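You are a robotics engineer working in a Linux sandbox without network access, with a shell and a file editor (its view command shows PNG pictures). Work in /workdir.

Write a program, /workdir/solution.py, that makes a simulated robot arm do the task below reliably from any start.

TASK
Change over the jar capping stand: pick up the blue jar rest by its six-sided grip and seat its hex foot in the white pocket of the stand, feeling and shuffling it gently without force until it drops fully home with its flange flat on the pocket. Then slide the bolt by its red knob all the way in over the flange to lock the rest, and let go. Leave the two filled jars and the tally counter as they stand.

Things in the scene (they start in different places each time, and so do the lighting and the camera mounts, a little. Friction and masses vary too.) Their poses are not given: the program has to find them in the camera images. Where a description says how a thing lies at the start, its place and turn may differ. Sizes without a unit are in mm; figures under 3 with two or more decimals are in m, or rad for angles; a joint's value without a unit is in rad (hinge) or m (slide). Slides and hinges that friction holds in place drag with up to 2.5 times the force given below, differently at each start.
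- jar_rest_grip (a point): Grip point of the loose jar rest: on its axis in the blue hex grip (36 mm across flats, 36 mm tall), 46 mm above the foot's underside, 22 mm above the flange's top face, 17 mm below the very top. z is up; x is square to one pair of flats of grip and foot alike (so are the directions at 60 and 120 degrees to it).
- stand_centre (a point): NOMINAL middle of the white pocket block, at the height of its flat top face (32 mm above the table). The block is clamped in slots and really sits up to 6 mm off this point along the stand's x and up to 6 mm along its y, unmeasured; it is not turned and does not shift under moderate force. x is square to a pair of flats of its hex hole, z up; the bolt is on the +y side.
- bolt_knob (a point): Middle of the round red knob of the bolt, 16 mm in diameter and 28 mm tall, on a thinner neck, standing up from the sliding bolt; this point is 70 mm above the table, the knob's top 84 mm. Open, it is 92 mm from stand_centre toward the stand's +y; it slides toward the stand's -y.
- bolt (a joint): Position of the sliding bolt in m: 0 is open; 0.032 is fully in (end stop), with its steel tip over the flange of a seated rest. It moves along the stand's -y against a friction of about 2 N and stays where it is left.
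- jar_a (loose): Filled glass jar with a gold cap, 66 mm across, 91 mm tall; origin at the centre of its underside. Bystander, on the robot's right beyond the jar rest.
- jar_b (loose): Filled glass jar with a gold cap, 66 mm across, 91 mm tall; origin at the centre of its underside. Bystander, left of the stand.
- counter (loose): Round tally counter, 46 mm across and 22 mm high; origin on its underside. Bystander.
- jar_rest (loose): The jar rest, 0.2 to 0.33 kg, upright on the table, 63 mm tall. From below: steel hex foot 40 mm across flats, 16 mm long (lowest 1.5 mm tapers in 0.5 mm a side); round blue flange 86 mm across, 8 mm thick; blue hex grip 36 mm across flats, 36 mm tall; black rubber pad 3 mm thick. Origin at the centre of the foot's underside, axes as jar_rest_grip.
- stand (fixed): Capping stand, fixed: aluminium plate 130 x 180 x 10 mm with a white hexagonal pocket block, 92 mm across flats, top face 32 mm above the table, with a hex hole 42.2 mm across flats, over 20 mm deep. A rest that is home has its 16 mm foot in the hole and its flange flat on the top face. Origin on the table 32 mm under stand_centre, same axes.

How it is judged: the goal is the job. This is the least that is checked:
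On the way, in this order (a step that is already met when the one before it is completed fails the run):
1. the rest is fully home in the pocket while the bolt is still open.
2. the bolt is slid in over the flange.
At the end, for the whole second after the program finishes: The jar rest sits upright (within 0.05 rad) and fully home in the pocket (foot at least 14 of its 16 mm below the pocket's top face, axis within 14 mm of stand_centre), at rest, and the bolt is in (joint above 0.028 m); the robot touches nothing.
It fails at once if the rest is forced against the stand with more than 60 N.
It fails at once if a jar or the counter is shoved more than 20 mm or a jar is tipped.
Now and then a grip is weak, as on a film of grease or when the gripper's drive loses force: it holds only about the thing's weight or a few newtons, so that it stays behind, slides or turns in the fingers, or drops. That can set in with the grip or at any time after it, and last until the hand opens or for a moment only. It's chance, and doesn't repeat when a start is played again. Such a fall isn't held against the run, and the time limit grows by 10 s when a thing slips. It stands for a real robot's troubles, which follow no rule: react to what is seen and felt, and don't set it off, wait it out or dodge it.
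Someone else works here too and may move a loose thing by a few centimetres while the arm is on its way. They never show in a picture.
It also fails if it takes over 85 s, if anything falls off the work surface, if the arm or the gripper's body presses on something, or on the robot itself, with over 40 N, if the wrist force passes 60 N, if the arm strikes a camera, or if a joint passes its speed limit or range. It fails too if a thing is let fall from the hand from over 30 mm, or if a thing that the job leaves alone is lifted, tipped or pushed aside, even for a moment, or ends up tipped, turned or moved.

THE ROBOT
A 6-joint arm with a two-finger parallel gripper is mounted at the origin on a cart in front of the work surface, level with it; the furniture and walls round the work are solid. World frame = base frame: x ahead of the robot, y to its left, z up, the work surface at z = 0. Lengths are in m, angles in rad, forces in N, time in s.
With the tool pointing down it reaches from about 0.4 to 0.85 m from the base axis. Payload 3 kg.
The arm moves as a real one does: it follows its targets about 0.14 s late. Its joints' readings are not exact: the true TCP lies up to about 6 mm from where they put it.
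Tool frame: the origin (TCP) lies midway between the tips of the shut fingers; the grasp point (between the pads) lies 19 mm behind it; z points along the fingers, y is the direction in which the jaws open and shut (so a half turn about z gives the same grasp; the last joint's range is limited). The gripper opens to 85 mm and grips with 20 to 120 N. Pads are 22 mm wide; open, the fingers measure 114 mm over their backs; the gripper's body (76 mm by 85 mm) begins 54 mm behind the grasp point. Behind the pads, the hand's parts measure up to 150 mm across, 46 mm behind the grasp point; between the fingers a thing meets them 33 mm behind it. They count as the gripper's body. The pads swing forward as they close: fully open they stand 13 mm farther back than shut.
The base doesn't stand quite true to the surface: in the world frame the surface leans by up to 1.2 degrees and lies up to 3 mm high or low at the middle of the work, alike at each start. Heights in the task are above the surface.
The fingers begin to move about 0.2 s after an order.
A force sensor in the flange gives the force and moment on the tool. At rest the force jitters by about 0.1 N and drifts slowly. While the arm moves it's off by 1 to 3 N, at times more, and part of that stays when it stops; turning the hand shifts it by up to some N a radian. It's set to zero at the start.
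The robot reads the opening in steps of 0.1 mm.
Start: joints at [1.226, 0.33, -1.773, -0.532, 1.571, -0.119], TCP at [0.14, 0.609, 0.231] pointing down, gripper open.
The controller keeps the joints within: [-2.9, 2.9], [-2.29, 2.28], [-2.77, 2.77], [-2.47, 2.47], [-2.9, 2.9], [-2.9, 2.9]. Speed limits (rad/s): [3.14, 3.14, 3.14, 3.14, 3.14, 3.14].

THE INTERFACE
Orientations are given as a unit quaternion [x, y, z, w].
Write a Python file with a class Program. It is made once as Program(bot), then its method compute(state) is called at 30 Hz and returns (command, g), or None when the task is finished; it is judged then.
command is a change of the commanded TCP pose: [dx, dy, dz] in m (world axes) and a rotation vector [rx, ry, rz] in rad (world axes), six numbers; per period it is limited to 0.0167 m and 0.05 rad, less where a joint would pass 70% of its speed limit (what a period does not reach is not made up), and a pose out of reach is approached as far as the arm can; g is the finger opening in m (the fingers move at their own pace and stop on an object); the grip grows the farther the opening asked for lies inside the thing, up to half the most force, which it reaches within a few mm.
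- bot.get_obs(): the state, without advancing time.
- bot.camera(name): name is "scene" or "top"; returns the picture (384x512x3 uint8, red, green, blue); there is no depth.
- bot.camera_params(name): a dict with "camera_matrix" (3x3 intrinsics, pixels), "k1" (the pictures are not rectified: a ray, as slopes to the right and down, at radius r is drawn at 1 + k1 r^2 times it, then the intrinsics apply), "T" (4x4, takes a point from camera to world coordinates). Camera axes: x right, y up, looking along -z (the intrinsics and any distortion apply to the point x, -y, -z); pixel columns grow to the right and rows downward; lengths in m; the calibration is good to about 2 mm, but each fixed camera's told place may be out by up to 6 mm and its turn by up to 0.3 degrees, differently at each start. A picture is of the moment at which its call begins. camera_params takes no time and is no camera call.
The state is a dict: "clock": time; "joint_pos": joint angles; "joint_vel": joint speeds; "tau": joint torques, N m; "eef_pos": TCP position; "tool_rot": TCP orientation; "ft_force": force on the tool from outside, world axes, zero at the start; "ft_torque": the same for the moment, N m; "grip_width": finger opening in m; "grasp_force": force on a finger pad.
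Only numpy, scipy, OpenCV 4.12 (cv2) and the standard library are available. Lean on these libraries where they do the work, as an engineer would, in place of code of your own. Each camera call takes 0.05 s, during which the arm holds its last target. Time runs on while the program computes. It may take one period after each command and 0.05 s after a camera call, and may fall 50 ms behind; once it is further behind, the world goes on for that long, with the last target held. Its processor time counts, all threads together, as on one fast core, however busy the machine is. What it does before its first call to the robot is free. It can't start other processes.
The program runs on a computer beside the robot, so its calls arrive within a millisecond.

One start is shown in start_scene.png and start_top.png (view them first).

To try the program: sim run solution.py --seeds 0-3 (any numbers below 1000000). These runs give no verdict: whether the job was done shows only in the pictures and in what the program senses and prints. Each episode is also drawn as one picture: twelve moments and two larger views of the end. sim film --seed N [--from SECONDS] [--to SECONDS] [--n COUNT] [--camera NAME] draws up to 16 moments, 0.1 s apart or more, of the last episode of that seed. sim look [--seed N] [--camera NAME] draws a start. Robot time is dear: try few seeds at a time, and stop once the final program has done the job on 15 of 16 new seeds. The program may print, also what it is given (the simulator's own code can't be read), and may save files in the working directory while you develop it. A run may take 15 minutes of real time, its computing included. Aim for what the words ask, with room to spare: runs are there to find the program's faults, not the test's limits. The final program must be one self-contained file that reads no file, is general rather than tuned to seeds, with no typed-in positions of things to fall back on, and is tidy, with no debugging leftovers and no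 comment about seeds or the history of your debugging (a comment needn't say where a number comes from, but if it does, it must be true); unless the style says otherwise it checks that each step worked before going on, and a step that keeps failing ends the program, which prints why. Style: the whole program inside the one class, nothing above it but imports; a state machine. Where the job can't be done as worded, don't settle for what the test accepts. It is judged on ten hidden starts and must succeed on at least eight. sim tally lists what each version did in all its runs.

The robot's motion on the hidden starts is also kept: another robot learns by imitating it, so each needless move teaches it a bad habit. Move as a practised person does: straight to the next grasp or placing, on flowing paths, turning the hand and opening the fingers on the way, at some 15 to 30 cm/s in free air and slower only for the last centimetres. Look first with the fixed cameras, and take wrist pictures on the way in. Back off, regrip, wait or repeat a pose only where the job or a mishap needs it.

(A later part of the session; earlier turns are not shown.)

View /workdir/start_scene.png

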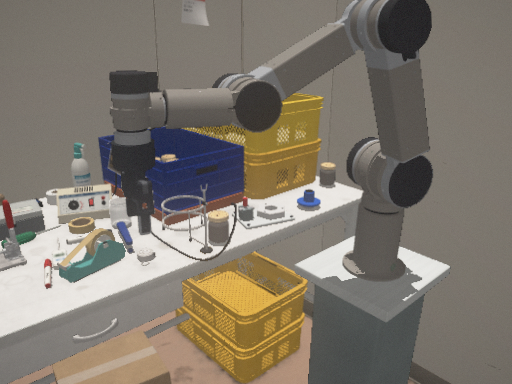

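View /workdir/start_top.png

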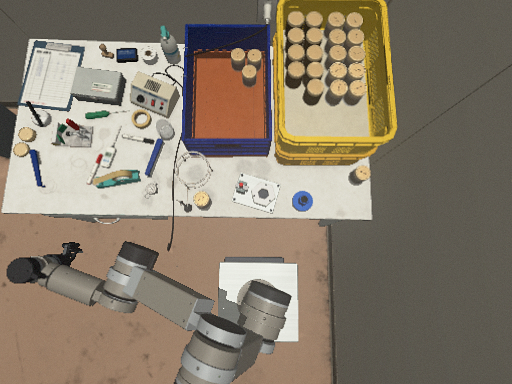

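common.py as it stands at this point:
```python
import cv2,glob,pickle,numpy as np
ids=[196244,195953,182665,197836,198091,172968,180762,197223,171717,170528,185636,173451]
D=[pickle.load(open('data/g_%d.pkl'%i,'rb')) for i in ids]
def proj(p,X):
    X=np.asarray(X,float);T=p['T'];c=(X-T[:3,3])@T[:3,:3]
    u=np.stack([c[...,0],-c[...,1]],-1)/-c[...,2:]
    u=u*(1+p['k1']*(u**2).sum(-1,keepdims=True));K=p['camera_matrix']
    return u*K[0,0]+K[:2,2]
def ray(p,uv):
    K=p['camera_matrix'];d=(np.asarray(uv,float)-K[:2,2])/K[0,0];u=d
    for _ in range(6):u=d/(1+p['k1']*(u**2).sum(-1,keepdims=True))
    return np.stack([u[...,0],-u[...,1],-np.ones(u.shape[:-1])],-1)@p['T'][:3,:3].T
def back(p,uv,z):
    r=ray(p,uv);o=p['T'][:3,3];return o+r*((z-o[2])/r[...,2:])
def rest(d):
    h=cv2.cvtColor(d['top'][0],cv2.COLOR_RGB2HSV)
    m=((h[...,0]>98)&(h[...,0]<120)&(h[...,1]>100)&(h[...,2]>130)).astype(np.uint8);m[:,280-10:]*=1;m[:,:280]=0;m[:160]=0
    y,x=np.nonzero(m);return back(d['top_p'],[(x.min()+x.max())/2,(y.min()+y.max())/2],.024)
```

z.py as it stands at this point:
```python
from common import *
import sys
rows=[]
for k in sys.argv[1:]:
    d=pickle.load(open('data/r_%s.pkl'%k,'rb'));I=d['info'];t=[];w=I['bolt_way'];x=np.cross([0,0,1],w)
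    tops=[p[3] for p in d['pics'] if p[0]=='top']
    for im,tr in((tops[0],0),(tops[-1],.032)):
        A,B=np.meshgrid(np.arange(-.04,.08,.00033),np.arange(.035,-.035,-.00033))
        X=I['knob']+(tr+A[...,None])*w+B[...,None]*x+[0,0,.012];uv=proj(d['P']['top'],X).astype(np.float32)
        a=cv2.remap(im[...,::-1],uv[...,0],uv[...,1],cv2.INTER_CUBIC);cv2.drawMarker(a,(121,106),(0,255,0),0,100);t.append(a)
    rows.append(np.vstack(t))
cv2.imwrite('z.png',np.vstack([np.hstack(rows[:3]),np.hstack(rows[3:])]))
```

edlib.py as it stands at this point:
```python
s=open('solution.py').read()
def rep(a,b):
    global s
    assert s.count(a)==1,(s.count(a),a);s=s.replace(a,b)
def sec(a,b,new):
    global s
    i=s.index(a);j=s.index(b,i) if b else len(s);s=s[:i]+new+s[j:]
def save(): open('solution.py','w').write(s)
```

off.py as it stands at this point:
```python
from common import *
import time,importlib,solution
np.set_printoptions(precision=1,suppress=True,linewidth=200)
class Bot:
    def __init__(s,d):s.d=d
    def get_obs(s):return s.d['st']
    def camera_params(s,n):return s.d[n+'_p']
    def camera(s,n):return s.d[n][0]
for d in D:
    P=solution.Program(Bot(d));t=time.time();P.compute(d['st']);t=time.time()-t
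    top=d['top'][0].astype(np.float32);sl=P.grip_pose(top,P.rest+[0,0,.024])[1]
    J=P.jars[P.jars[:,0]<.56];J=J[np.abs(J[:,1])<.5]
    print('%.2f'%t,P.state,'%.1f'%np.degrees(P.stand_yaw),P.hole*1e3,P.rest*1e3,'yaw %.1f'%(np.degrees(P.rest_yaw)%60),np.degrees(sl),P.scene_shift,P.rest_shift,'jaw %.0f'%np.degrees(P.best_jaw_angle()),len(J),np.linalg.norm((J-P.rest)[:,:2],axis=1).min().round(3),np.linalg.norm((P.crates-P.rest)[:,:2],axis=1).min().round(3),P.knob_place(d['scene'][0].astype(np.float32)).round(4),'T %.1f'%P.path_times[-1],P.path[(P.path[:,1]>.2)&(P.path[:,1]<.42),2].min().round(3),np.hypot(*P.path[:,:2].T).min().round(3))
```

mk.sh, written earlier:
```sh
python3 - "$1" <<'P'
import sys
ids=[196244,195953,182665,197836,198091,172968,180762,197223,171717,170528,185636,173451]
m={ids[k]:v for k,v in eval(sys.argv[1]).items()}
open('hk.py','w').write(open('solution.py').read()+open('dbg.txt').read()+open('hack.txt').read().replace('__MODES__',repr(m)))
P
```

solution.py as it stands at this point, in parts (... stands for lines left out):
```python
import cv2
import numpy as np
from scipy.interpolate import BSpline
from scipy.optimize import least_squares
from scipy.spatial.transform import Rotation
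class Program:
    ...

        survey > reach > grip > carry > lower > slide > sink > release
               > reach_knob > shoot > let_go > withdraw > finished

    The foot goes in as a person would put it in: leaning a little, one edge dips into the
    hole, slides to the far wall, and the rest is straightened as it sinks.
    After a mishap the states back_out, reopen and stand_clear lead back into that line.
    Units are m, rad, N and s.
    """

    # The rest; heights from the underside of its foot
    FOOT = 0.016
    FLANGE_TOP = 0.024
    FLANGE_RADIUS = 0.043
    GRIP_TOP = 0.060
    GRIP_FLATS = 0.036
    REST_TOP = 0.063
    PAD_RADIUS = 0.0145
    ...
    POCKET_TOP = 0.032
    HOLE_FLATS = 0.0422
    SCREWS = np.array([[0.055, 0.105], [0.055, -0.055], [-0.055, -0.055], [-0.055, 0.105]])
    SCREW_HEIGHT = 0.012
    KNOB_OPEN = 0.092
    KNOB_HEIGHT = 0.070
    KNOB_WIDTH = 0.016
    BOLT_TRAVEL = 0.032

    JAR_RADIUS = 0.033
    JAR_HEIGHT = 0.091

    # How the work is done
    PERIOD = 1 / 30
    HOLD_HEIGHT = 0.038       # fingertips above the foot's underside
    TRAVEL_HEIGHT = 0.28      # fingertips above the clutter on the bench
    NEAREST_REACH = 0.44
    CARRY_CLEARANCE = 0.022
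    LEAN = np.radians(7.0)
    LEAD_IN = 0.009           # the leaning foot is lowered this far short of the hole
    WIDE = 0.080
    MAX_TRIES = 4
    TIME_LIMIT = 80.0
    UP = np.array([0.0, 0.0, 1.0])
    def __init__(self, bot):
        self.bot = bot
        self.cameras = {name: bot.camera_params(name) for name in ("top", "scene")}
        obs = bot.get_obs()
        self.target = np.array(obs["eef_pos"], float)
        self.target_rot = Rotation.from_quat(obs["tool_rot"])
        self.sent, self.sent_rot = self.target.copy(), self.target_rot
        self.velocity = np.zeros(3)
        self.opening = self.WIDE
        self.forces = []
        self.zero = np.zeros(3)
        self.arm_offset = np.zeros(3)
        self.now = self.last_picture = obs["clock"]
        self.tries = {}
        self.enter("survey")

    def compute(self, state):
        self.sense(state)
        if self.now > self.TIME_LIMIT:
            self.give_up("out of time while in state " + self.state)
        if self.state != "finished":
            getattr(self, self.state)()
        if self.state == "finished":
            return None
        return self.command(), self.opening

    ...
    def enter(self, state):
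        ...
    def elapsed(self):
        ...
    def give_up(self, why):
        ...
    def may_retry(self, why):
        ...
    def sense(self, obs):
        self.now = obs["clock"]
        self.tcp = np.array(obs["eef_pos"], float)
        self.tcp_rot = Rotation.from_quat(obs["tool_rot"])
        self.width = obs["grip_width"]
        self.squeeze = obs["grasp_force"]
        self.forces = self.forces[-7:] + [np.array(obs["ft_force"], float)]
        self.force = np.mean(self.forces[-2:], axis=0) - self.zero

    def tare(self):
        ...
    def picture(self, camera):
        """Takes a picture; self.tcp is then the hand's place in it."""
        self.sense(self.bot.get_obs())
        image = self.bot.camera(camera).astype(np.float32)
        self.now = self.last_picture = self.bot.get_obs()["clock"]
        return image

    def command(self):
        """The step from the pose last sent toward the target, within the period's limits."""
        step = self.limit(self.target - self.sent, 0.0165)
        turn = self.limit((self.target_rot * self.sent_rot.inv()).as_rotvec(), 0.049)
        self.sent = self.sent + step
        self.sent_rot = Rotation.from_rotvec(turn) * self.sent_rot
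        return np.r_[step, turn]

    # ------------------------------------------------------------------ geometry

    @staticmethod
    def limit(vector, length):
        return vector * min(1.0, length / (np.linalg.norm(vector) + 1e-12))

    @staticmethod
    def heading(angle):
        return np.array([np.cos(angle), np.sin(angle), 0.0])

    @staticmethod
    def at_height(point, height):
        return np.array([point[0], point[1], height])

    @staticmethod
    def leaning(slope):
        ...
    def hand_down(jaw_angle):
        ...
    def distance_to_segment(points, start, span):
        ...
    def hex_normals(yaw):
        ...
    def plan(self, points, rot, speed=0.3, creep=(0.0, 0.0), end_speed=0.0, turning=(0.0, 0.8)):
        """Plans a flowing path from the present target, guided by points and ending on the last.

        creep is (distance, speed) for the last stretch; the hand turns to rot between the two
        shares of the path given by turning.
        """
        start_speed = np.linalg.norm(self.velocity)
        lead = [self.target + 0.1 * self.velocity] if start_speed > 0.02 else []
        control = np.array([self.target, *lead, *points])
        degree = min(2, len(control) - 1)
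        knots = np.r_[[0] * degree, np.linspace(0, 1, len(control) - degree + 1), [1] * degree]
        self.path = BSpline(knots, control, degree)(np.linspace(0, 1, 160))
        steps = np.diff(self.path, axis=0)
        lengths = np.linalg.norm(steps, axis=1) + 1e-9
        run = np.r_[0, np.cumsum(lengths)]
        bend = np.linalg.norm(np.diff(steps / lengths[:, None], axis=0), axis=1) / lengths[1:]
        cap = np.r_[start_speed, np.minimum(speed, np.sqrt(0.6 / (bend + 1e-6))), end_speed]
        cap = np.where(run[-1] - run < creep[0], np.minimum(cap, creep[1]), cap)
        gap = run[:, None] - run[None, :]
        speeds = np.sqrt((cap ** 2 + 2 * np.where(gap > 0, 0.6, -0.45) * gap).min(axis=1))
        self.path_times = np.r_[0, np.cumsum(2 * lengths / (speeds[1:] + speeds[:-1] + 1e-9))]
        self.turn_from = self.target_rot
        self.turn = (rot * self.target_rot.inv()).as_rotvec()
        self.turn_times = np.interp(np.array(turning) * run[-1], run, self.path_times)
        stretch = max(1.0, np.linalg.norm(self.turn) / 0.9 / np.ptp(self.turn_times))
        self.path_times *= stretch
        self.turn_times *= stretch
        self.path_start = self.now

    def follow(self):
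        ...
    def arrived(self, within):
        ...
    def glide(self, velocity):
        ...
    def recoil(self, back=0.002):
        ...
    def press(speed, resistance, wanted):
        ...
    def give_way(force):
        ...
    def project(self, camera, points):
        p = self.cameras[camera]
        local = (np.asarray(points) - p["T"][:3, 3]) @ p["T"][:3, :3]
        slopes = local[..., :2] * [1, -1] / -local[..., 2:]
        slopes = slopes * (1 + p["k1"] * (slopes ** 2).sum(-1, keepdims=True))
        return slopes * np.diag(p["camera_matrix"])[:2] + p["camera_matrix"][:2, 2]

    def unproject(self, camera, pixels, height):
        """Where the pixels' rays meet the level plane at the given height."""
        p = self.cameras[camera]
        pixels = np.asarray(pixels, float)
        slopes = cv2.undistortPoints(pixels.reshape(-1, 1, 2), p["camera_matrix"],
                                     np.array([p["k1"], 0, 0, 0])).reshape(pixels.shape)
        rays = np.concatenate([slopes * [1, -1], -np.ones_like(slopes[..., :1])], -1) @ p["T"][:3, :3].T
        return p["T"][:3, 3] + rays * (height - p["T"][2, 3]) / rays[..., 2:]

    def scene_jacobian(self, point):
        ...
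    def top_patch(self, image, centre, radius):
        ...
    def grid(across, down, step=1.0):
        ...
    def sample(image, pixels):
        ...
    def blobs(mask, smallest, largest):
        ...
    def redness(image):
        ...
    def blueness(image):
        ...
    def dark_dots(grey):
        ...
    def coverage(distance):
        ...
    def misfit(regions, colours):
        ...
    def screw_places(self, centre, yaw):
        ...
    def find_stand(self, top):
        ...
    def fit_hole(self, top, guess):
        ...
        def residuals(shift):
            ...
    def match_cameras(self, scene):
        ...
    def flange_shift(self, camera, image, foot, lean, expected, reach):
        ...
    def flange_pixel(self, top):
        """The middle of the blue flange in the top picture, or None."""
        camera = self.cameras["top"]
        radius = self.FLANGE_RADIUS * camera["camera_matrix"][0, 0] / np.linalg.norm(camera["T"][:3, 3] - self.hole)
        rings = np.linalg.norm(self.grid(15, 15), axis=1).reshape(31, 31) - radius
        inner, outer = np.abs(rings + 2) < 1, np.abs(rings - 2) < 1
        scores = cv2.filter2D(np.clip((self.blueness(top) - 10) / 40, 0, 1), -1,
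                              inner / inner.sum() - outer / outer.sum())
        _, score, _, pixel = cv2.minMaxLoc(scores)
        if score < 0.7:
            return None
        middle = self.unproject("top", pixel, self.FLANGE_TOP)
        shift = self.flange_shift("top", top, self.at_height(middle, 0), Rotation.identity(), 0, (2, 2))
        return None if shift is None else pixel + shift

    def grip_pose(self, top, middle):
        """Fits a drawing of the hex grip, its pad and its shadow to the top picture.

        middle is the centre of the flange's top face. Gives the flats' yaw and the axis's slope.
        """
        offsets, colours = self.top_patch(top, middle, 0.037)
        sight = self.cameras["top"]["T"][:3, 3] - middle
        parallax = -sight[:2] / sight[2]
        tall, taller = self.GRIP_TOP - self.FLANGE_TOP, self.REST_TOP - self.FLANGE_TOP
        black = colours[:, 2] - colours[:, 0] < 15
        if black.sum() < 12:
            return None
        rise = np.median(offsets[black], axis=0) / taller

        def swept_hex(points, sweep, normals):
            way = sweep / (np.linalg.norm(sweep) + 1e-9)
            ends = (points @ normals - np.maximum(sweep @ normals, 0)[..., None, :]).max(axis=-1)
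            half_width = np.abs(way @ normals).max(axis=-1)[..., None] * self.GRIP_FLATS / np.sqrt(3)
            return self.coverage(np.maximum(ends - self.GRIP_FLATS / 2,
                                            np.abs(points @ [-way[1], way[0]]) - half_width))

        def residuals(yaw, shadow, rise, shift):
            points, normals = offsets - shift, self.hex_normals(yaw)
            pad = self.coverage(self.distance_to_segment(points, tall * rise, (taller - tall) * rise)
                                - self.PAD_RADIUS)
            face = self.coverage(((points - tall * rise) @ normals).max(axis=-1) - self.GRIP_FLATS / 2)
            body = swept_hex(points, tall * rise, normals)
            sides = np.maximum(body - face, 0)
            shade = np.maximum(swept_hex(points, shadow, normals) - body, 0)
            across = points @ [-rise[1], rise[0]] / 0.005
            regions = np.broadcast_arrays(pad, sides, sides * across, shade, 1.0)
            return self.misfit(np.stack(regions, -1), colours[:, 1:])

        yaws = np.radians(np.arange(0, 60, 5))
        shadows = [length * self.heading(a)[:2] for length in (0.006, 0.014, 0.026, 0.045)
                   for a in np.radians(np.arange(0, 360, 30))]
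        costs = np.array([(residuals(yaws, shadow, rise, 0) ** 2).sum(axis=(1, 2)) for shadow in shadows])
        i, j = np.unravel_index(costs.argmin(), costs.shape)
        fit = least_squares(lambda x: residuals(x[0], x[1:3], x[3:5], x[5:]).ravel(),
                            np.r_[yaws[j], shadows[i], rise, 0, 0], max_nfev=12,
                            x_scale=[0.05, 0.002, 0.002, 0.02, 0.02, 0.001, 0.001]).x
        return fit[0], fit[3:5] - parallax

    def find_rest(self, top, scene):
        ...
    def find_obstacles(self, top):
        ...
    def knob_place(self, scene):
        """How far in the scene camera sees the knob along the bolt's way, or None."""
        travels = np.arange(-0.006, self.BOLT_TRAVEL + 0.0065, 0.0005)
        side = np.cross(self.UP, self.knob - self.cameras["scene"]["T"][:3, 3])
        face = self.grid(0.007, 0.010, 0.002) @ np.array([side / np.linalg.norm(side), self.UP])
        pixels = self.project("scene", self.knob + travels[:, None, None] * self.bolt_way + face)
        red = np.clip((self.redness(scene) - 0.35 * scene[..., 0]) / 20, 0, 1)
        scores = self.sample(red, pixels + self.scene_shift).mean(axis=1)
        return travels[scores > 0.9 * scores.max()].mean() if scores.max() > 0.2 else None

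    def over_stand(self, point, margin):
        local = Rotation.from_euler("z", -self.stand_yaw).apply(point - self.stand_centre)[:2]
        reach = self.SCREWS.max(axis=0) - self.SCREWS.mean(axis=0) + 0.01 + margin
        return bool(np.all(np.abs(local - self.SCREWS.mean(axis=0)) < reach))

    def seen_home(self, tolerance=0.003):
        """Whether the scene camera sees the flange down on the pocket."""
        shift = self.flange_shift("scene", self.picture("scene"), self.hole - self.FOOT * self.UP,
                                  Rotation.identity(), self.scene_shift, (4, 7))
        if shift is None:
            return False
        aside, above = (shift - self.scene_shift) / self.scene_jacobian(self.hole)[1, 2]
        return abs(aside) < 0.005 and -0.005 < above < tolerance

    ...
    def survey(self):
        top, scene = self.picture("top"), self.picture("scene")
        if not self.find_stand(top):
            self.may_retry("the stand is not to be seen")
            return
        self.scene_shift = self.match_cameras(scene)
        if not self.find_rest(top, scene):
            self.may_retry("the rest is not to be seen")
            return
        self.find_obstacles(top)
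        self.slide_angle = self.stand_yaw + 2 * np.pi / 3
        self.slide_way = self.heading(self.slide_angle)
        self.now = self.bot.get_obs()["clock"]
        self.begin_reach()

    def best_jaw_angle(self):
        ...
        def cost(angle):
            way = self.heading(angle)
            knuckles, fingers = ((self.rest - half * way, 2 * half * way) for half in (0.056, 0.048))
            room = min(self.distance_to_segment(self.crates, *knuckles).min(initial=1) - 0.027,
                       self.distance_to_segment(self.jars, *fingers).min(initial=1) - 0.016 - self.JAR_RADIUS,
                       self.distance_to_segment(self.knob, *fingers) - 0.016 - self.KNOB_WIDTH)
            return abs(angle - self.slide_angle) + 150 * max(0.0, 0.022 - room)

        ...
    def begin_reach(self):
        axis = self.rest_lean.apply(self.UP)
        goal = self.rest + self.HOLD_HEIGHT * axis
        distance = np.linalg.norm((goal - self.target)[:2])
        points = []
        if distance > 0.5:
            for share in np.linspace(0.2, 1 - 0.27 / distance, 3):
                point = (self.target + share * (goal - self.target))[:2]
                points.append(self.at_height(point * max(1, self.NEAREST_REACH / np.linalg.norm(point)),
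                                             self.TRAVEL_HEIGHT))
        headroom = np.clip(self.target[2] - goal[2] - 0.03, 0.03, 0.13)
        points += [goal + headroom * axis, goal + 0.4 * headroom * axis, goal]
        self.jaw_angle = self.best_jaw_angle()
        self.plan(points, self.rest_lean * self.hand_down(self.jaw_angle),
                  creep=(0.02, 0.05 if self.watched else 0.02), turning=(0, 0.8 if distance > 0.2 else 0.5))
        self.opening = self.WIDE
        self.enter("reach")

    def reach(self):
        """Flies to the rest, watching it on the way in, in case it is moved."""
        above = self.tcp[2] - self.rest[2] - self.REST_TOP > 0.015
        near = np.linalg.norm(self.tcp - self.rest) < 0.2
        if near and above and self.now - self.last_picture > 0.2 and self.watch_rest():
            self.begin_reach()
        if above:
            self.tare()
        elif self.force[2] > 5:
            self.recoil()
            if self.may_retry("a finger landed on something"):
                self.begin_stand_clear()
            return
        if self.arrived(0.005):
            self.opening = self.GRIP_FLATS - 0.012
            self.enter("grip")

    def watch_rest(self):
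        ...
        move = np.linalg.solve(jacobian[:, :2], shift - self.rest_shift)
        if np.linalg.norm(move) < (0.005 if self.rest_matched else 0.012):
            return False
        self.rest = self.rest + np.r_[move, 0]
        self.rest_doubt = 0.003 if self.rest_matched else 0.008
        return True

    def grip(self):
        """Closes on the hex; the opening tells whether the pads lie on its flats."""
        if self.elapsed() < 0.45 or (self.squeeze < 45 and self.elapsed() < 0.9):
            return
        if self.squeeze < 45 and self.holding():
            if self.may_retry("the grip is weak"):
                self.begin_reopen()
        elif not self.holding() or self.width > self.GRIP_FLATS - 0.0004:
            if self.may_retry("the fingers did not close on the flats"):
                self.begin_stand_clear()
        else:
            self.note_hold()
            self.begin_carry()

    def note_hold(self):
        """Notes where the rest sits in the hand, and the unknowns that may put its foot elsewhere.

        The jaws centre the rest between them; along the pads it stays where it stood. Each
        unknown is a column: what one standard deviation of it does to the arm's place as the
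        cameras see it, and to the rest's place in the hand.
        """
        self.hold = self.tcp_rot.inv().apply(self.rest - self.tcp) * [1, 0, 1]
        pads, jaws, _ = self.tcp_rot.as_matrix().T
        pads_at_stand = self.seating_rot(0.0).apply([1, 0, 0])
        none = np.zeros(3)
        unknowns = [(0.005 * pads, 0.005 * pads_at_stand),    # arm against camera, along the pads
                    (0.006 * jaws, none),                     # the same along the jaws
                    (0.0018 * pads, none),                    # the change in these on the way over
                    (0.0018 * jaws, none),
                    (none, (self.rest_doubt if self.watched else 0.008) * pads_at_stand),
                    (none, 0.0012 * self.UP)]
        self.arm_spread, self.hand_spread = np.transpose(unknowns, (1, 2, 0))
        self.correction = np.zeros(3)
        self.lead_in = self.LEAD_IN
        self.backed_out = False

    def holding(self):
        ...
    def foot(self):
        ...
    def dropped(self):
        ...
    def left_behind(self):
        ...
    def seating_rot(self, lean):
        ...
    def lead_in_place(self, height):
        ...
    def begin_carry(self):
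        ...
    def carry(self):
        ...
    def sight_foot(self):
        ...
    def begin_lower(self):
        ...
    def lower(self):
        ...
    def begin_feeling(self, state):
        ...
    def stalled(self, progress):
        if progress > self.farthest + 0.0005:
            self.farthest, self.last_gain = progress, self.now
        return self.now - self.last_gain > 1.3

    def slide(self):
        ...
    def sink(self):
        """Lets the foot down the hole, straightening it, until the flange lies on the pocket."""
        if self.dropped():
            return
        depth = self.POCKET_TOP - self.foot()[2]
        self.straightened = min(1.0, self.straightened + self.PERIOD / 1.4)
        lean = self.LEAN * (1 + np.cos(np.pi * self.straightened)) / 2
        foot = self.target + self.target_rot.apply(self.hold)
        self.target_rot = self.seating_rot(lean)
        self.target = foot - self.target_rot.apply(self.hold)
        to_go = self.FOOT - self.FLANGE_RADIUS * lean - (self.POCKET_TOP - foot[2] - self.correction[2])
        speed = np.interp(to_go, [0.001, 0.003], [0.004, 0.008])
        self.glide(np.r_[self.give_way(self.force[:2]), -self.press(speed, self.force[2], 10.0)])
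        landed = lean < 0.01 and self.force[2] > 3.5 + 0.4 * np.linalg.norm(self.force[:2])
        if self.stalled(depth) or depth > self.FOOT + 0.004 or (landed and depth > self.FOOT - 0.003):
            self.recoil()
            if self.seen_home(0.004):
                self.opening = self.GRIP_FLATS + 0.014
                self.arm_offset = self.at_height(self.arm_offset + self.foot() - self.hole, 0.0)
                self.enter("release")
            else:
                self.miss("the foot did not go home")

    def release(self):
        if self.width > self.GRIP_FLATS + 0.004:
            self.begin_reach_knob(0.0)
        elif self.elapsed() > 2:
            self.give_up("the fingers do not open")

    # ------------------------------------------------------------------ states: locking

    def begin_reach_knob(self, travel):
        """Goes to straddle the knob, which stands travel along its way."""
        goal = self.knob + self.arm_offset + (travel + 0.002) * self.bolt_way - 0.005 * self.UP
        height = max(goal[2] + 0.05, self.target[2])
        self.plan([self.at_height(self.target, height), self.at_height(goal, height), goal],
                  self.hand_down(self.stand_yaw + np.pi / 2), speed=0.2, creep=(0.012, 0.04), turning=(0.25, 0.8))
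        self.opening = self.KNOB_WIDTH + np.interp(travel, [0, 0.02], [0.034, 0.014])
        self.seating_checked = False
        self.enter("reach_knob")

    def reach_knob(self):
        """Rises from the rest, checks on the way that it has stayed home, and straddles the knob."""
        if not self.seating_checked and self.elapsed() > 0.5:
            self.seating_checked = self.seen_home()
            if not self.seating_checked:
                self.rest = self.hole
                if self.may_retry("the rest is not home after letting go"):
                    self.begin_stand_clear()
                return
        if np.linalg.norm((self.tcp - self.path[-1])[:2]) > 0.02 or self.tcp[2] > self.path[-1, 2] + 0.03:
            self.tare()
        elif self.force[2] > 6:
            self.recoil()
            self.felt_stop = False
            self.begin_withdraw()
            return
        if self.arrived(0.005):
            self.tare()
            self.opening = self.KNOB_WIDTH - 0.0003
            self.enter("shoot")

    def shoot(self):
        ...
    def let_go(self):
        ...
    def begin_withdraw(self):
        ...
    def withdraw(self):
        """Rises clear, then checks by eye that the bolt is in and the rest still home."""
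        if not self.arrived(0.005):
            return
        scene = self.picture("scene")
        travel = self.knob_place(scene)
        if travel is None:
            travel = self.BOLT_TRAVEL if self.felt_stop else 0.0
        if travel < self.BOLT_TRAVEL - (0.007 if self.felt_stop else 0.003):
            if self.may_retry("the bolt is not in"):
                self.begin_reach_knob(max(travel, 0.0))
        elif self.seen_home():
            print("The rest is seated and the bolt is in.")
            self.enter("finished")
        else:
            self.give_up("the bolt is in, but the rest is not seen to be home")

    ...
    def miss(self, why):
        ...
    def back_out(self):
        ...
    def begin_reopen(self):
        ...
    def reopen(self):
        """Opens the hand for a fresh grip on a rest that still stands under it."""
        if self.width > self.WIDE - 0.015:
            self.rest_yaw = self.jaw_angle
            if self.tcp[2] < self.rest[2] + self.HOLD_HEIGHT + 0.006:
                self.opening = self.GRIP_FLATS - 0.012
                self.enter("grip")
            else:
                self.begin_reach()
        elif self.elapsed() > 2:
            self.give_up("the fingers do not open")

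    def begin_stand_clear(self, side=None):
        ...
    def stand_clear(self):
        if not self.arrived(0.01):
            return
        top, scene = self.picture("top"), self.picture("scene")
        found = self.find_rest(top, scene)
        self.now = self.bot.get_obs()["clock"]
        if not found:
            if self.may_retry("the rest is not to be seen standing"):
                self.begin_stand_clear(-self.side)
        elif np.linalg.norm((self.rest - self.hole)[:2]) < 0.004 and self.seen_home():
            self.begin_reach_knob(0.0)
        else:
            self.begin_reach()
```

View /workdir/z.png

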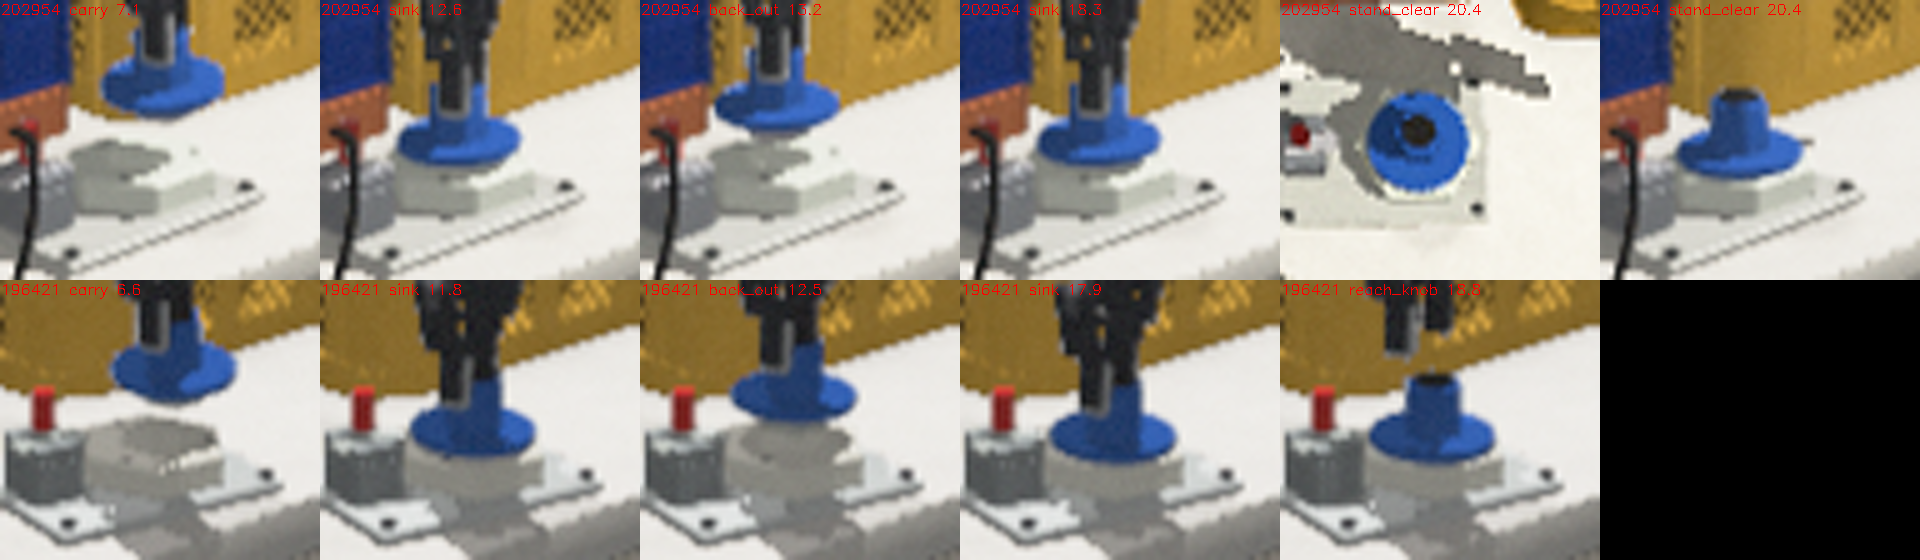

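```bash
cd /workdir; cat > z.py <<'E'
from common import *
np.set_printoptions(precision=2,suppress=True,linewidth=200)
d=pickle.load(open('data/r_202954.pkl','rb'))
for l in d['log'][60:160:5]:print('%.2f'%l['clock'],l['eef_pos']*1e3,'r %.3f'%np.hypot(*l['eef_pos'][:2]),(l['cmd']-l['eef_pos'])*1e3,l['joint_pos'],np.abs(l['joint_vel']).max().round(2))
A=[]
for f in glob.glob('data/r_*.pkl'):
    d=pickle.load(open(f,'rb'));L=d['log'];t=[l['tag'] for l in L]
    q=np.array([l['joint_pos'] for l in L]);g=max(i for i,x in enumerate(t) if x=='grip')
    print(f,q.min(0),q.max(0),'lead at grip',(L[g-5]['cmd']-L[g-5]['eef_pos'])*1e3)
    if 'release' not in t or 'stand_clear' in t: continue
    r=t.index('release');A.append(np.r_[L[r+2]['eef_pos']-L[g]['eef_pos']]-[0,0,.016])
A=np.array(A)*1e3;M=np.c_[A[:,:2],np.ones(len(A))];c=np.linalg.lstsq(M,A[:,2],rcond=None)[0];print(A[np.argsort(A[:,0])].T,c*[1e3,1e3,1],np.std(M@c-A[:,2]),A[:,2].std())
E
python3 z.py
```

```text
2.18 [375.68 197.05 278.11] r 0.424 [ 18.26 -47.72  -7.38] [ 0.31 -0.3  -2.25 -0.38  1.57 -0.33] 0.71
2.35 [392.77 150.8  270.64] r 0.421 [ 11.63 -49.02 -11.16] [ 0.19 -0.3  -2.27 -0.4   1.57 -0.37] 0.71
2.52 [403.56 103.39 260.57] r 0.417 [  5.59 -49.25 -15.44] [ 0.07 -0.3  -2.31 -0.44  1.57 -0.43] 0.7
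2.68 [408.89  55.83 248.61] r 0.413 [  0.47 -48.8  -20.11] [-0.05 -0.3  -2.35 -0.49  1.57 -0.49] 0.7
2.85 [409.55   8.67 232.16] r 0.410 [ -2.68 -48.05 -22.13] [-0.16 -0.27 -2.4  -0.56  1.57 -0.57] 0.69
3.02 [407.71 -37.75 213.7 ] r 0.409 [ -3.41 -46.9  -24.72] [-0.27 -0.23 -2.44 -0.65  1.57 -0.66] 0.67
3.18 [405.51 -82.73 192.76] r 0.414 [ -3.34 -39.78 -26.62] [-0.38 -0.16 -2.48 -0.76  1.57 -0.76] 0.71
3.40 [ 402.57 -122.09  169.08] r 0.421 [ -5.89 -14.32 -17.8 ] [-0.47 -0.06 -2.5  -0.88  1.57 -0.84] 0.46
3.62 [ 394.7  -135.93  152.63] r 0.417 [-13.09   0.99 -18.69] [-0.51 -0.   -2.54 -0.97  1.57 -0.88] 0.35
3.83 [ 381.63 -134.74  129.41] r 0.405 [ -4.08   0.87 -36.72] [-0.52  0.07 -2.61 -1.11  1.57 -0.9 ] 0.72
4.00 [ 379.84 -134.52  102.63] r 0.403 [ -2.29   0.65 -39.86] [-0.53  0.2  -2.65 -1.29  1.57 -0.9 ] 1.16
4.22 [ 379.37 -134.5    73.84] r 0.403 [ -1.83   0.63 -21.14] [-0.53  0.37 -2.67 -1.48  1.57 -0.9 ] 0.66
4.38 [ 379.22 -134.4    61.77] r 0.402 [ -1.67   0.53 -17.4 ] [-0.53  0.45 -2.68 -1.56  1.57 -0.9 ] 0.36
4.55 [ 379.31 -134.46   53.15] r 0.402 [ -1.76   0.59 -14.84] [-0.53  0.5  -2.68 -1.61  1.57 -0.9 ] 0.31
4.72 [ 378.89 -134.21   46.68] r 0.402 [-1.34  0.35 -8.68] [-0.53  0.54 -2.68 -1.65  1.57 -0.9 ] 0.12
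4.88 [ 378.36 -133.9    44.65] r 0.401 [-0.81  0.03 -6.65] [-0.53  0.55 -2.68 -1.66  1.57 -0.9 ] 0.03
5.05 [ 378.15 -133.78   44.13] r 0.401 [-0.6  -0.09 -6.13] [-0.53  0.55 -2.68 -1.66  1.57 -0.9 ] 0.01
5.22 [ 377.92 -134.16   43.95] r 0.401 [-0.37  0.29 -5.95] [-0.53  0.55 -2.68 -1.66  1.57 -0.9 ] 0.0
5.38 [ 377.86 -134.23   43.89] r 0.401 [-0.31  0.36 -5.89] [-0.53  0.55 -2.68 -1.66  1.57 -0.9 ] 0.0
5.55 [ 377.85 -134.24   43.88] r 0.401 [-0.31  0.37 -5.88] [-0.53  0.55 -2.68 -1.66  1.57 -0.9 ] 0.0
data/r_172968.pkl [-0.9  -0.38 -2.56 -1.54  1.46 -1.45] [ 1.23  0.64 -1.77 -0.34  1.57  0.22] lead at grip [ 0.17  0.1  -0.61]
data/r_196421.pkl [-0.61 -0.3  -2.64 -1.63  1.46 -1.37] [ 1.23  0.56 -1.77 -0.38  1.58  0.13] lead at grip [-0.22 -0.1  -2.43]
data/r_197223.pkl [-0.74 -0.32 -2.58 -1.44  1.46 -0.94] [ 1.23  0.62 -1.77 -0.37  1.57 -0.04] lead at grip [ 0.09  0.18 -0.59]
data/r_177984.pkl [-0.73 -0.34 -2.55 -1.47  1.45 -0.48] [ 1.23  0.58 -1.77 -0.36  1.57  0.43] lead at grip [ 0.03  0.01 -0.61]
data/r_195953.pkl [-0.48 -0.3  -2.59 -1.67  1.49 -0.95] [ 1.23  0.58 -1.77 -0.38  1.57 -0.12] lead at grip [ 0.    0.15 -0.6 ]
data/r_176030.pkl [-0.76 -0.35 -2.58 -1.55  1.46 -0.47] [ 1.23  0.64 -1.77 -0.36  1.57  0.27] lead at grip [-0.17 -0.22 -0.58]
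data/r_193162.pkl [-0.73 -0.34 -2.6  -1.61  1.47 -0.67] [ 1.23  0.61 -1.77 -0.36  1.57  0.07] lead at grip [ 0.08  0.03 -0.57]
data/r_177603.pkl [-0.75 -0.35 -2.55 -1.54  1.46 -0.78] [ 1.23  0.65 -1.77 -0.36  1.57  0.23] lead at grip [ 0.12  0.13 -0.59]
data/r_170457.pkl [-0.7  -0.34 -2.56 -1.56  1.46 -1.47] [ 1.23  0.61 -1.77 -0.36  1.57  0.21] lead at grip [ 0.21  0.34 -0.62]
data/r_173451.pkl [-0.42 -0.29 -2.57 -1.5   1.45 -0.78] [ 1.23  0.6  -1.77 -0.38  1.57  0.39] lead at grip [-0.1  -0.13 -0.59]
data/r_171717.pkl [-0.8  -0.36 -2.66 -1.74  1.49 -1.1 ] [ 1.23  0.72 -1.77 -0.36  1.57 -0.12] lead at grip [ 0.11 -0.11 -0.45]
data/r_195664.pkl [-0.77 -0.35 -2.47 -1.46  1.46 -0.5 ] [ 1.23  0.59 -1.77 -0.36  1.58  0.25] lead at grip [-0.11 -0.19 -0.55]
data/r_182665.pkl [-0.73 -0.35 -2.46 -1.41  1.45 -0.45] [ 1.23  0.66 -1.77 -0.36  1.57  0.4 ] lead at grip [-0.07 -0.15 -0.58]
data/r_170528.pkl [-0.61 -0.31 -2.46 -1.51  1.48 -1.82] [ 1.23  0.6  -1.77 -0.37  1.58 -0.1 ] lead at grip [-0.37 -0.22 -0.68]
data/r_198091.pkl [-0.82 -0.36 -2.57 -1.56  1.46 -0.7 ] [ 1.23  0.58 -1.77 -0.35  1.58  0.21] lead at grip [ 0.06  0.03 -0.62]
data/r_185636.pkl [-0.71 -0.34 -2.57 -1.55  1.46 -0.62] [ 1.23  0.65 -1.77 -0.36  1.57  0.2 ] lead at grip [-0.19 -0.22 -0.55]
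data/r_196244.pkl [-0.57 -0.32 -2.54 -1.48  1.45 -0.67] [ 1.23  0.63 -1.77 -0.37  1.57  0.39] lead at grip [ 0.06  0.15 -0.59]
data/r_199048.pkl [-0.63 -0.32 -2.54 -1.62  1.49 -0.95] [ 1.23  0.6  -1.77 -0.37  1.57 -0.12] lead at grip [ 0.08  0.1  -0.57]
data/r_180762.pkl [-0.67 -0.33 -2.6  -1.57  1.46 -1.03] [ 1.23  0.58 -1.77 -0.37  1.57  0.24] lead at grip [-0.27 -0.06 -0.63]
data/r_202954.pkl [-0.63 -0.3  -2.68 -1.66  1.32 -0.9 ] [ 1.23  0.55 -1.77 -0.38  1.58  0.07] lead at grip [-0.51 -0.01 -5.92]
data/r_179869.pkl [-0.51 -0.31 -2.51 -1.45  1.45 -1.28] [ 1.23  0.6  -1.77 -0.37  1.57  0.41] lead at grip [-0.22 -0.28 -0.57]
data/r_197836.pkl [-0.51 -0.31 -2.65 -1.68  1.47 -1.42] [ 1.23  0.59 -1.77 -0.37  1.57  0.05] lead at grip [-0.16  0.09 -0.67]
data/r_172280.pkl [-0.62 -0.31 -2.6  -1.68  1.49 -1.5 ] [ 1.23  0.57 -1.77 -0.37  1.57 -0.12] lead at grip [ 0.03  0.17 -0.66]
data/r_167423.pkl [-0.61 -0.32 -2.49 -1.47  1.46 -1.3 ] [ 1.23  0.64 -1.77 -0.37  1.57  0.28] lead at grip [ 0.01 -0.32 -0.42]
[[-53.67 -43.83 -41.54 -39.19 -28.14 -26.65 -19.45  -9.4   -8.8   -0.18   1.61   4.6    7.04   9.41  12.29  45.81  51.96  64.24  64.36  66.45]
 [375.34 155.47 198.21 241.21 211.68 264.85 222.98 279.08 307.55 364.19 172.8  298.07 263.1  165.85 171.12 183.31 391.96 306.23 252.21 236.23]
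 [  1.34   0.77   0.71   0.38   0.38   0.44   0.22   0.16   0.06  -0.44  -0.47  -0.41  -0.3   -0.36   0.15  -1.24  -1.07  -1.82  -1.6   -1.53]] [-21.87   0.17  -0.21] 0.20758912386466316 0.8395280898864816
```

```bash
cd /workdir; cat > ed4.py <<'E'
from edlib import *
rep("    Units are m, rad, N and s.","    All is reckoned in a frame that is level with the bench; units are m, rad, N and s.")
rep("    # How the work is done\n","""    # The bench against the robot's base, measured by touch and by the cameras
    BENCH_LEAN = Rotation.from_rotvec([0.0, 0.021, 0.0])
    BENCH_PIVOT = np.array([0.45, 0.0, 0.0])

    # How the work is done
""")
sec("        self.cameras = {name","    def compute",'''        self.cameras = {name: dict(bot.camera_params(name)) for name in ("top", "scene")}
        for camera in self.cameras.values():
            camera["place"] = self.to_bench(camera["T"][:3, 3])
            camera["axes"] = self.BENCH_LEAN.inv().as_matrix() @ camera["T"][:3, :3]
        self.forces = []
        self.zero = np.zeros(3)
        self.sense(bot.get_obs())
        self.target, self.target_rot = self.tcp, self.tcp_rot
        self.sent, self.sent_rot = self.tcp, self.tcp_rot
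        self.velocity = np.zeros(3)
        self.opening = self.WIDE
        self.arm_offset = np.zeros(3)     # the arm's reading less the cameras', at the stand
        self.last_picture = self.now
        self.tries = {}
        self.enter("survey")

''')
rep('''np.array(obs["eef_pos"], float)
        self.tcp_rot = Rotation.from_quat(obs["tool_rot"])''','''self.to_bench(obs["eef_pos"])
        self.tcp_rot = self.BENCH_LEAN.inv() * Rotation.from_quat(obs["tool_rot"])''')
rep('[np.array(obs["ft_force"], float)]','[self.BENCH_LEAN.inv().apply(obs["ft_force"])]')
sec("    def command(self):","    @staticmethod\n    def limit",'''    def command(self):
        """The step from the pose last sent toward the target, small enough to be made in full.

        Near the base the joints turn fastest for a vertical step, so that is kept shorter.
        """
        most = np.array([0.015, 0.015, 0.009])
        step = most * self.limit((self.target - self.sent) / most, 1.0)
        turn = self.limit((self.target_rot * self.sent_rot.inv()).as_rotvec(), 0.04)
        self.sent = self.sent + step
        self.sent_rot = Rotation.from_rotvec(turn) * self.sent_rot
        return self.BENCH_LEAN.apply([step, turn]).ravel()

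    # ------------------------------------------------------------------ geometry

    def to_bench(self, point):
        return self.BENCH_LEAN.inv().apply(point - self.BENCH_PIVOT) + self.BENCH_PIVOT

''')
rep('(np.asarray(points) - p["T"][:3, 3]) @ p["T"][:3, :3]','(points - p["place"]) @ p["axes"]')
rep('''@ p["T"][:3, :3].T
        return p["T"][:3, 3] + rays * (height - p["T"][2, 3])''','''@ p["axes"].T
        return p["place"] + rays * (height - p["place"][2])''')
rep('camera["T"][:3, 3] - self.hole','camera["place"] - self.hole')
rep('self.cameras["top"]["T"][:3, 3]','self.cameras["top"]["place"]')
rep('self.cameras["scene"]["T"][:3, 3]','self.cameras["scene"]["place"]')
sec("        cap = np.where(run[-1]","        self.path_start = self.now\n",'''        cap = np.where(run[-1] - run < creep[0], np.minimum(cap, creep[1]), cap)
        self.turn_from = self.target_rot
        self.turn = (rot * self.target_rot.inv()).as_rotvec()
        turn_run = np.array(turning) * run[-1]
        turn_speed = np.ptp(turn_run) * 0.8 / (np.linalg.norm(self.turn) + 1e-6)
        cap = np.where((run >= turn_run[0]) & (run <= turn_run[1]), np.minimum(cap, turn_speed), cap)
        gap = run[:, None] - run[None, :]
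        speeds = np.sqrt((cap ** 2 + 2 * np.where(gap > 0, 0.6, -0.45) * gap).min(axis=1))
        self.path_times = np.r_[0, np.cumsum(2 * lengths / (speeds[1:] + speeds[:-1] + 1e-9))]
        self.turn_times = np.interp(turn_run, run, self.path_times)
''')
rep("def seen_home(self, tolerance=0.003):","def seen_home(self):")
rep("return abs(aside) < 0.005 and -0.005 < above < tolerance","return abs(aside) < 0.006 and abs(above) < 0.004")
rep("self.seen_home(0.004)","self.seen_home()")
rep("        self.slide_angle = self.stand_yaw + 2 * np.pi / 3\n","""        # The foot slides toward the flat that faces the scene camera, so that the error
        # across the slide, which matters most, is the one that this camera sees best.
        self.slide_angle = self.jaw_angle = self.stand_yaw + 2 * np.pi / 3
""")
rep("return abs(angle - self.slide_angle) + 150","return abs(angle - self.jaw_angle) + 150")
rep("""        goal = self.rest + self.HOLD_HEIGHT * axis
""","""        goal = self.rest + self.arm_offset + self.HOLD_HEIGHT * axis
""")
rep("""        if self.arrived(0.005):
            self.opening = self.GRIP_FLATS - 0.012
            self.enter("grip")
""","""        if self.arrived(0.005):
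            self.begin_grip()
""")
sec("    def grip(self):","    def note_hold",'''    def begin_grip(self):
        self.hemmed_in = self.over_stand(self.rest, 0.03)
        self.opening = self.GRIP_FLATS + (0.026 if self.hemmed_in else -0.012)
        self.enter("grip")

    def grip(self):
        """Closes on the hex; the opening tells whether the pads lie on its flats.

        A rest that lies on the stand may not be free to move, so there the fingers close
        slowly and the hand gives way.
        """
        if self.hemmed_in:
            self.glide(self.give_way(self.force))
            if self.opening > self.GRIP_FLATS - 0.012:
                self.opening -= 0.02 * self.PERIOD
                self.since = self.now - 0.4
        on_flats = self.holding() and self.width < self.GRIP_FLATS - 0.0004
        if self.elapsed() > 0.45 and on_flats and self.squeeze > 45:
            if not self.hemmed_in and np.linalg.norm(self.tcp - self.sent) > 0.002:
                self.sent = self.target = self.tcp    # the arm has fallen short of a command
            self.note_hold()
            self.begin_carry()
        elif self.elapsed() > 1.0:
            if self.holding() and self.width < self.GRIP_FLATS + 0.001 and self.squeeze <= 45:
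                if self.may_retry("the grip is weak"):
                    self.begin_reopen()
            elif self.may_retry("the fingers did not close on the flats"):
                self.begin_stand_clear()

''')
rep("""            self.rest_yaw = self.jaw_angle
""","")
rep("""                self.opening = self.GRIP_FLATS - 0.012
                self.enter("grip")
""","""                self.begin_grip()
""")
rep("""        self.opening = self.WIDE
        self.velocity = np.zeros(3)
        self.plan([self.at_height(self.target, goal[2])""","""        self.opening = self.WIDE
        self.jaw_angle = self.slide_angle
        self.velocity = np.zeros(3)
        self.plan([self.at_height(self.target, goal[2])""")
rep("""        to_go = self.FOOT - self.FLANGE_RADIUS * lean - (self.POCKET_TOP - foot[2] - self.correction[2])
        speed = np.interp(to_go, [0.001, 0.003], [0.004, 0.008])
""","""        speed = np.interp(self.FOOT - self.FLANGE_RADIUS * lean - depth, [0.002, 0.004], [0.004, 0.008])
""")
rep("self.last_gain > 1.3","self.last_gain > 1.8")
rep("(travel + 0.002) * self.bolt_way","(travel + 0.006) * self.bolt_way")
rep("np.interp(travel, [0, 0.02], [0.034, 0.014])","np.interp(travel, [0, 0.02], [0.038, 0.022])")
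rep("def begin_reach_knob(self, travel):","def begin_reach_knob(self, travel=0.0):")
import edlib;edlib.s=edlib.s.replace("begin_reach_knob(0.0)","begin_reach_knob()")
save()
d=open('dbg.txt').read()
d=d.replace("s.log.append(dict(st,tag=tag,","s.log.append(dict(st,eef_pos=s.to_bench(st['eef_pos']),tag=tag,")
open('dbg.txt','w').write(d)
h=open('hack.txt').read()
h=h.replace("s.loose=s.now+(.7 if m=='behind' else .4);s.loose_w=.039","s.loose=s.now+(.7 if m in('behind','slide','sink') else .4);s.loose_w=.039")
h=h.replace("        if s.done or","        if m=='dump' and s.state=='slide' and s.foot()[2]<.034 and not s.done:\n            s.done=True;s.backed_out=True;s.miss('HACK dump')\n        if s.done or")
open('hack.txt','w').write(h)
E
python3 ed4.py; python3 off.py | cut -c1-130; sh mk.sh "{0:'yaw10',1:'dump',2:'at230',3:'lower',4:'at45'}"; sim run hk.py --seeds 0-4 | grep -v drawn
```

```text
0.10 reach -19.5 [448.2  17.8  32. ] [ 485.8 -223.1    0. ] yaw 34.8 [0.8 0.4] [2.9 1.5] [2.4 1.4] jaw 95 2 0.164 0.086 0.0025 T 4
0.08 reach 18.0 [445.8  30.   32. ] [ 448.2 -148.9    0. ] yaw 49.2 [-1.1  1.1] [-0.1  0.1] [-0.3 -0.1] jaw 109 3 0.234 0.115 0.00
0.07 reach -16.4 [467.5  46.7  32. ] [ 451.3 -307.     0. ] yaw 9.4 [-0.1 -1.3] [0.4 2.7] [-0.1  2.6] jaw 69 2 0.111 0.125 -0.0002
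0.07 reach 3.4 [426.2  26.6  32. ] [ 474.6 -191.3    0. ] yaw 22.1 [-0.4 -0.6] [-2.3 -0.7] [-1.7 -1.2] jaw 142 2 0.229 0.094 0.000
0.07 reach -17.1 [442.5 -52.1  32. ] [ 372.9 -290.1    0. ] yaw 23.2 [0.4 0.6] [-1.7 -1. ] [-1.7 -1.3] jaw 83 2 0.155 0.187 0.0025
0.08 reach -8.7 [448.7  17.7  32. ] [ 393.7 -374.8    0. ] yaw 1.4 [-1.1  2.4] [-2.1 -0.7] [-2.1 -1.6] jaw 121 2 0.1 0.175 0.0013 
0.08 reach -4.8 [433.5  53.5  32. ] [ 410.  -226.9    0. ] yaw 28.2 [ 0.5 -0.1] [-2.  -1.2] [-1.9 -1.2] jaw 88 2 0.198 0.16 0.0013
0.07 reach -10.9 [435.4 -29.3  32. ] [ 476.2 -229.4    0. ] yaw 46.7 [0.7 1.1] [1.4 1.6] [1.5 1.2] jaw 107 2 0.19 0.096 0.0008 T 4
0.08 reach 11.4 [438.3  -6.3  32. ] [ 479.1 -388.9    0. ] yaw 42.5 [-0.8  1. ] [-1.2 -1.9] [-1.2 -1.9] jaw 103 2 0.127 0.092 0.00
0.08 reach 10.9 [489.5  31.8  32. ] [ 465.2 -203.5    0. ] yaw 39.6 [-0.6  0.4] [2.1 1. ] [1.7 0.9] jaw 160 2 0.219 0.109 0.0008 T
0.07 reach -14.5 [442.2 -39.2  32. ] [ 467.8 -305.4    0. ] yaw 24.4 [-0.6 -1.1] [ 0.4 -0.3] [ 0.7 -0.6] jaw 84 2 0.11 0.101 0.003
0.08 reach -18.9 [434.6  24.4  32. ] [ 479.7 -132.4    0. ] yaw 50.5 [ 0.5 -0.6] [-1.6 -0.2] [-1.3 -0.4] jaw 110 2 0.271 0.078 -0.
seed 0: ran (25.09 s, 0.16 s of it while the program computed)
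  peaks (forces smoothed over 0.04 s; joint_speed as a share of its limit): {'wrist_N': 20.06, 'joint_speed': 0.45}
  printed:
    5.8 s: the fingers did not close on the flats; trying again
    found rel hole [  39.1 -244.4    0. ] lean [0. 0. 0.] yaw rel -10 True
    seat err (slide,side,z) [ 0.4  2.  -0. ] corr [ 0.4 -0.8  0.3] w 34.6
    bolt travel 33.7 w 15.8 sq 7
    The rest is seated and the bolt is in.
    TRUTH bolt 31.4 rest [-0.6 -0.7] scene 0.031500000000000035
    196244 survey 0.0 reach 0.2 grip 4.8 stand_clear 5.8 reach 8.0 grip 10.3 carry 10.8 lower 12.4 slide 13.1 sink 14.9 [home [-2.3  1.1]] release 17.6 reach_knob 17.8 [home [-2.1  1. ]] shoot 19.5 let_go 21.3 withdraw 21.5 [home [-2.   0.8]] finished 22.4 finished 22.4
    {'grip': 14, 'stand_clear': 10, 'lower': 1, 'slide': 10, 'sink': 16, 'release': 23, 'reach_knob': 11, 'shoot': 14, 'let_go': 21, 'withdraw': 2, 'finished': 2}
seed 1: ran (27.99 s, 0.16 s of it while the program computed)
  peaks (forces smoothed over 0.04 s; joint_speed as a share of its limit): {'wrist_N': 20.0, 'joint_speed': 0.46}
  printed:
    7.7 s: HACK dump; trying again
    found rel hole [ 3.2 -6.2 29.6] lean [-17.3  -7.6   0. ] yaw rel 5 True
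    seat err (slide,side,z) [-1.4  1.3  0.9] corr [-3.7  3.9 -2.2] w 34.8
    bolt travel 33.1 w 15.8 sq 7
    The rest is seated and the bolt is in.
    TRUTH bolt 32.7 rest [-0.5  0. ] scene 0.03125000000000004
    195953 survey 0.0 reach 0.2 grip 4.5 carry 5.0 lower 6.4 slide 7.1 stand_clear 7.7 reach 10.1 grip 12.6 carry 14.5 lower 15.3 slide 15.9 sink 17.6 [home [1.2 1.1]] release 20.3 reach_knob 20.5 [home [0.7 0.6]] shoot 22.2 let_go 24.1 withdraw 24.4 [home [2.5 0.7]] finished 25.3 finished 25.3
    {'grip': 11, 'lower': 2, 'slide': 10, 'stand_clear': 6, 'sink': 19, 'release': 17, 'reach_knob': 8, 'shoot': 16, 'let_go': 20, 'withdraw': 2, 'finished': 2}
seed 2: ran (25.88 s, 0.15 s of it while the program computed)
  peaks (forces smoothed over 0.04 s; joint_speed as a share of its limit): {'wrist_N': 22.14, 'joint_speed': 0.45}; upsets: ['jar_rest was moved 19 mm at 3.8 s']
  printed:
    HACK at230 6.7917
    7.5 s: the rest slipped out of the fingers; trying again
    found rel hole [  10.9 -121.3    0. ] lean [0. 0. 0.] yaw rel -28 True
    seat err (slide,side,z) [-0.9  1.8 -0.1] corr [-0.1 -1.1  0.2] w 34.5
    bolt travel 34.5 w 15.8 sq 7
    The rest is seated and the bolt is in.
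    TRUTH bolt 30.9 rest [-0.4 -1. ] scene 0.032250000000000036
    182665 survey 0.0 reach 0.2 reach 4.1 grip 5.2 carry 5.8 stand_clear 7.5 reach 9.6 grip 11.6 carry 12.2 lower 13.4 slide 14.1 sink 15.6 [home [-1.9  1.2]] release 18.4 reach_knob 18.7 [home [-1.7  1.2]] shoot 20.3 let_go 22.1 withdraw 22.4 [home [-0.4  1.1]] finished 23.2 finished 23.2
    {'grip': 8, 'stand_clear': 3, 'lower': 1, 'slide': 4, 'sink': 17, 'release': 26, 'reach_knob': 9, 'shoot': 13, 'let_go': 18, 'withdraw': 1, 'finished': 2}
seed 3: ran (19.43 s, 0.08 s of it while the program computed)
  peaks (forces smoothed over 0.04 s; joint_speed as a share of its limit): {'wrist_N': 24.44, 'joint_speed': 0.46}; upsets: ['jar_rest was moved 25 mm at 3.0 s']
  printed:
    HACK lower 6.9
    seat err (slide,side,z) [0.9 1.  1.5] corr [ 3.7 -3.8  0.5] w 34.2
    bolt travel 31.7 w 15.8 sq 7
    The rest is seated and the bolt is in.
    TRUTH bolt 31.0 rest [-0.7  0.2] scene 0.031250000000000035
    197836 survey 0.0 reach 0.2 reach 3.5 grip 4.8 carry 5.4 lower 6.8 slide 7.5 sink 9.6 [home [-1.9  0.2]] release 12.2 reach_knob 12.4 [home [-1.4 -0.1]] shoot 14.1 let_go 15.6 withdraw 15.9 [home [0.3 0.2]] finished 16.8 finished 16.8
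    {'grip': 7, 'lower': 2, 'slide': 27, 'sink': 20, 'release': 17, 'reach_knob': 10, 'shoot': 13, 'let_go': 19, 'withdraw': 2, 'finished': 2}
seed 4: ran (26.8 s, 0.15 s of it while the program computed)
  peaks (forces smoothed over 0.04 s; joint_speed as a share of its limit): {'wrist_N': 25.93, 'joint_speed': 0.46}
  printed:
    HACK at45 6.9083
    7.6 s: the rest slipped out of the fingers; trying again
    found rel hole [  1.2 -13.4  32.6] lean [-22.   -2.7   0. ] yaw rel 1 True
    seat err (slide,side,z) [-2.1 -0.3  1. ] corr [ 0.8  0.7 -0. ] w 35.1
    bolt travel 30.3 w 15.8 sq 9
    The rest is seated and the bolt is in.
    TRUTH bolt 32.8 rest [-0.   0.3] scene 0.032000000000000035
    198091 survey 0.0 reach 0.2 grip 5.0 carry 5.5 lower 7.1 slide 7.5 stand_clear 7.6 reach 9.6 grip 11.9 carry 13.8 lower 14.5 slide 15.2 sink 16.8 [home [-1.9  1.4]] release 19.5 reach_knob 19.8 [home [-0.9  0.3]] shoot 21.4 let_go 22.9 withdraw 23.2 [home [1.  0.3]] finished 24.1 finished 24.1
    {'grip': 9, 'lower': 7, 'slide': 12, 'stand_clear': 8, 'sink': 16, 'release': 17, 'reach_knob': 10, 'shoot': 19, 'let_go': 27, 'withdraw': 2, 'finished': 2}
5 run
```

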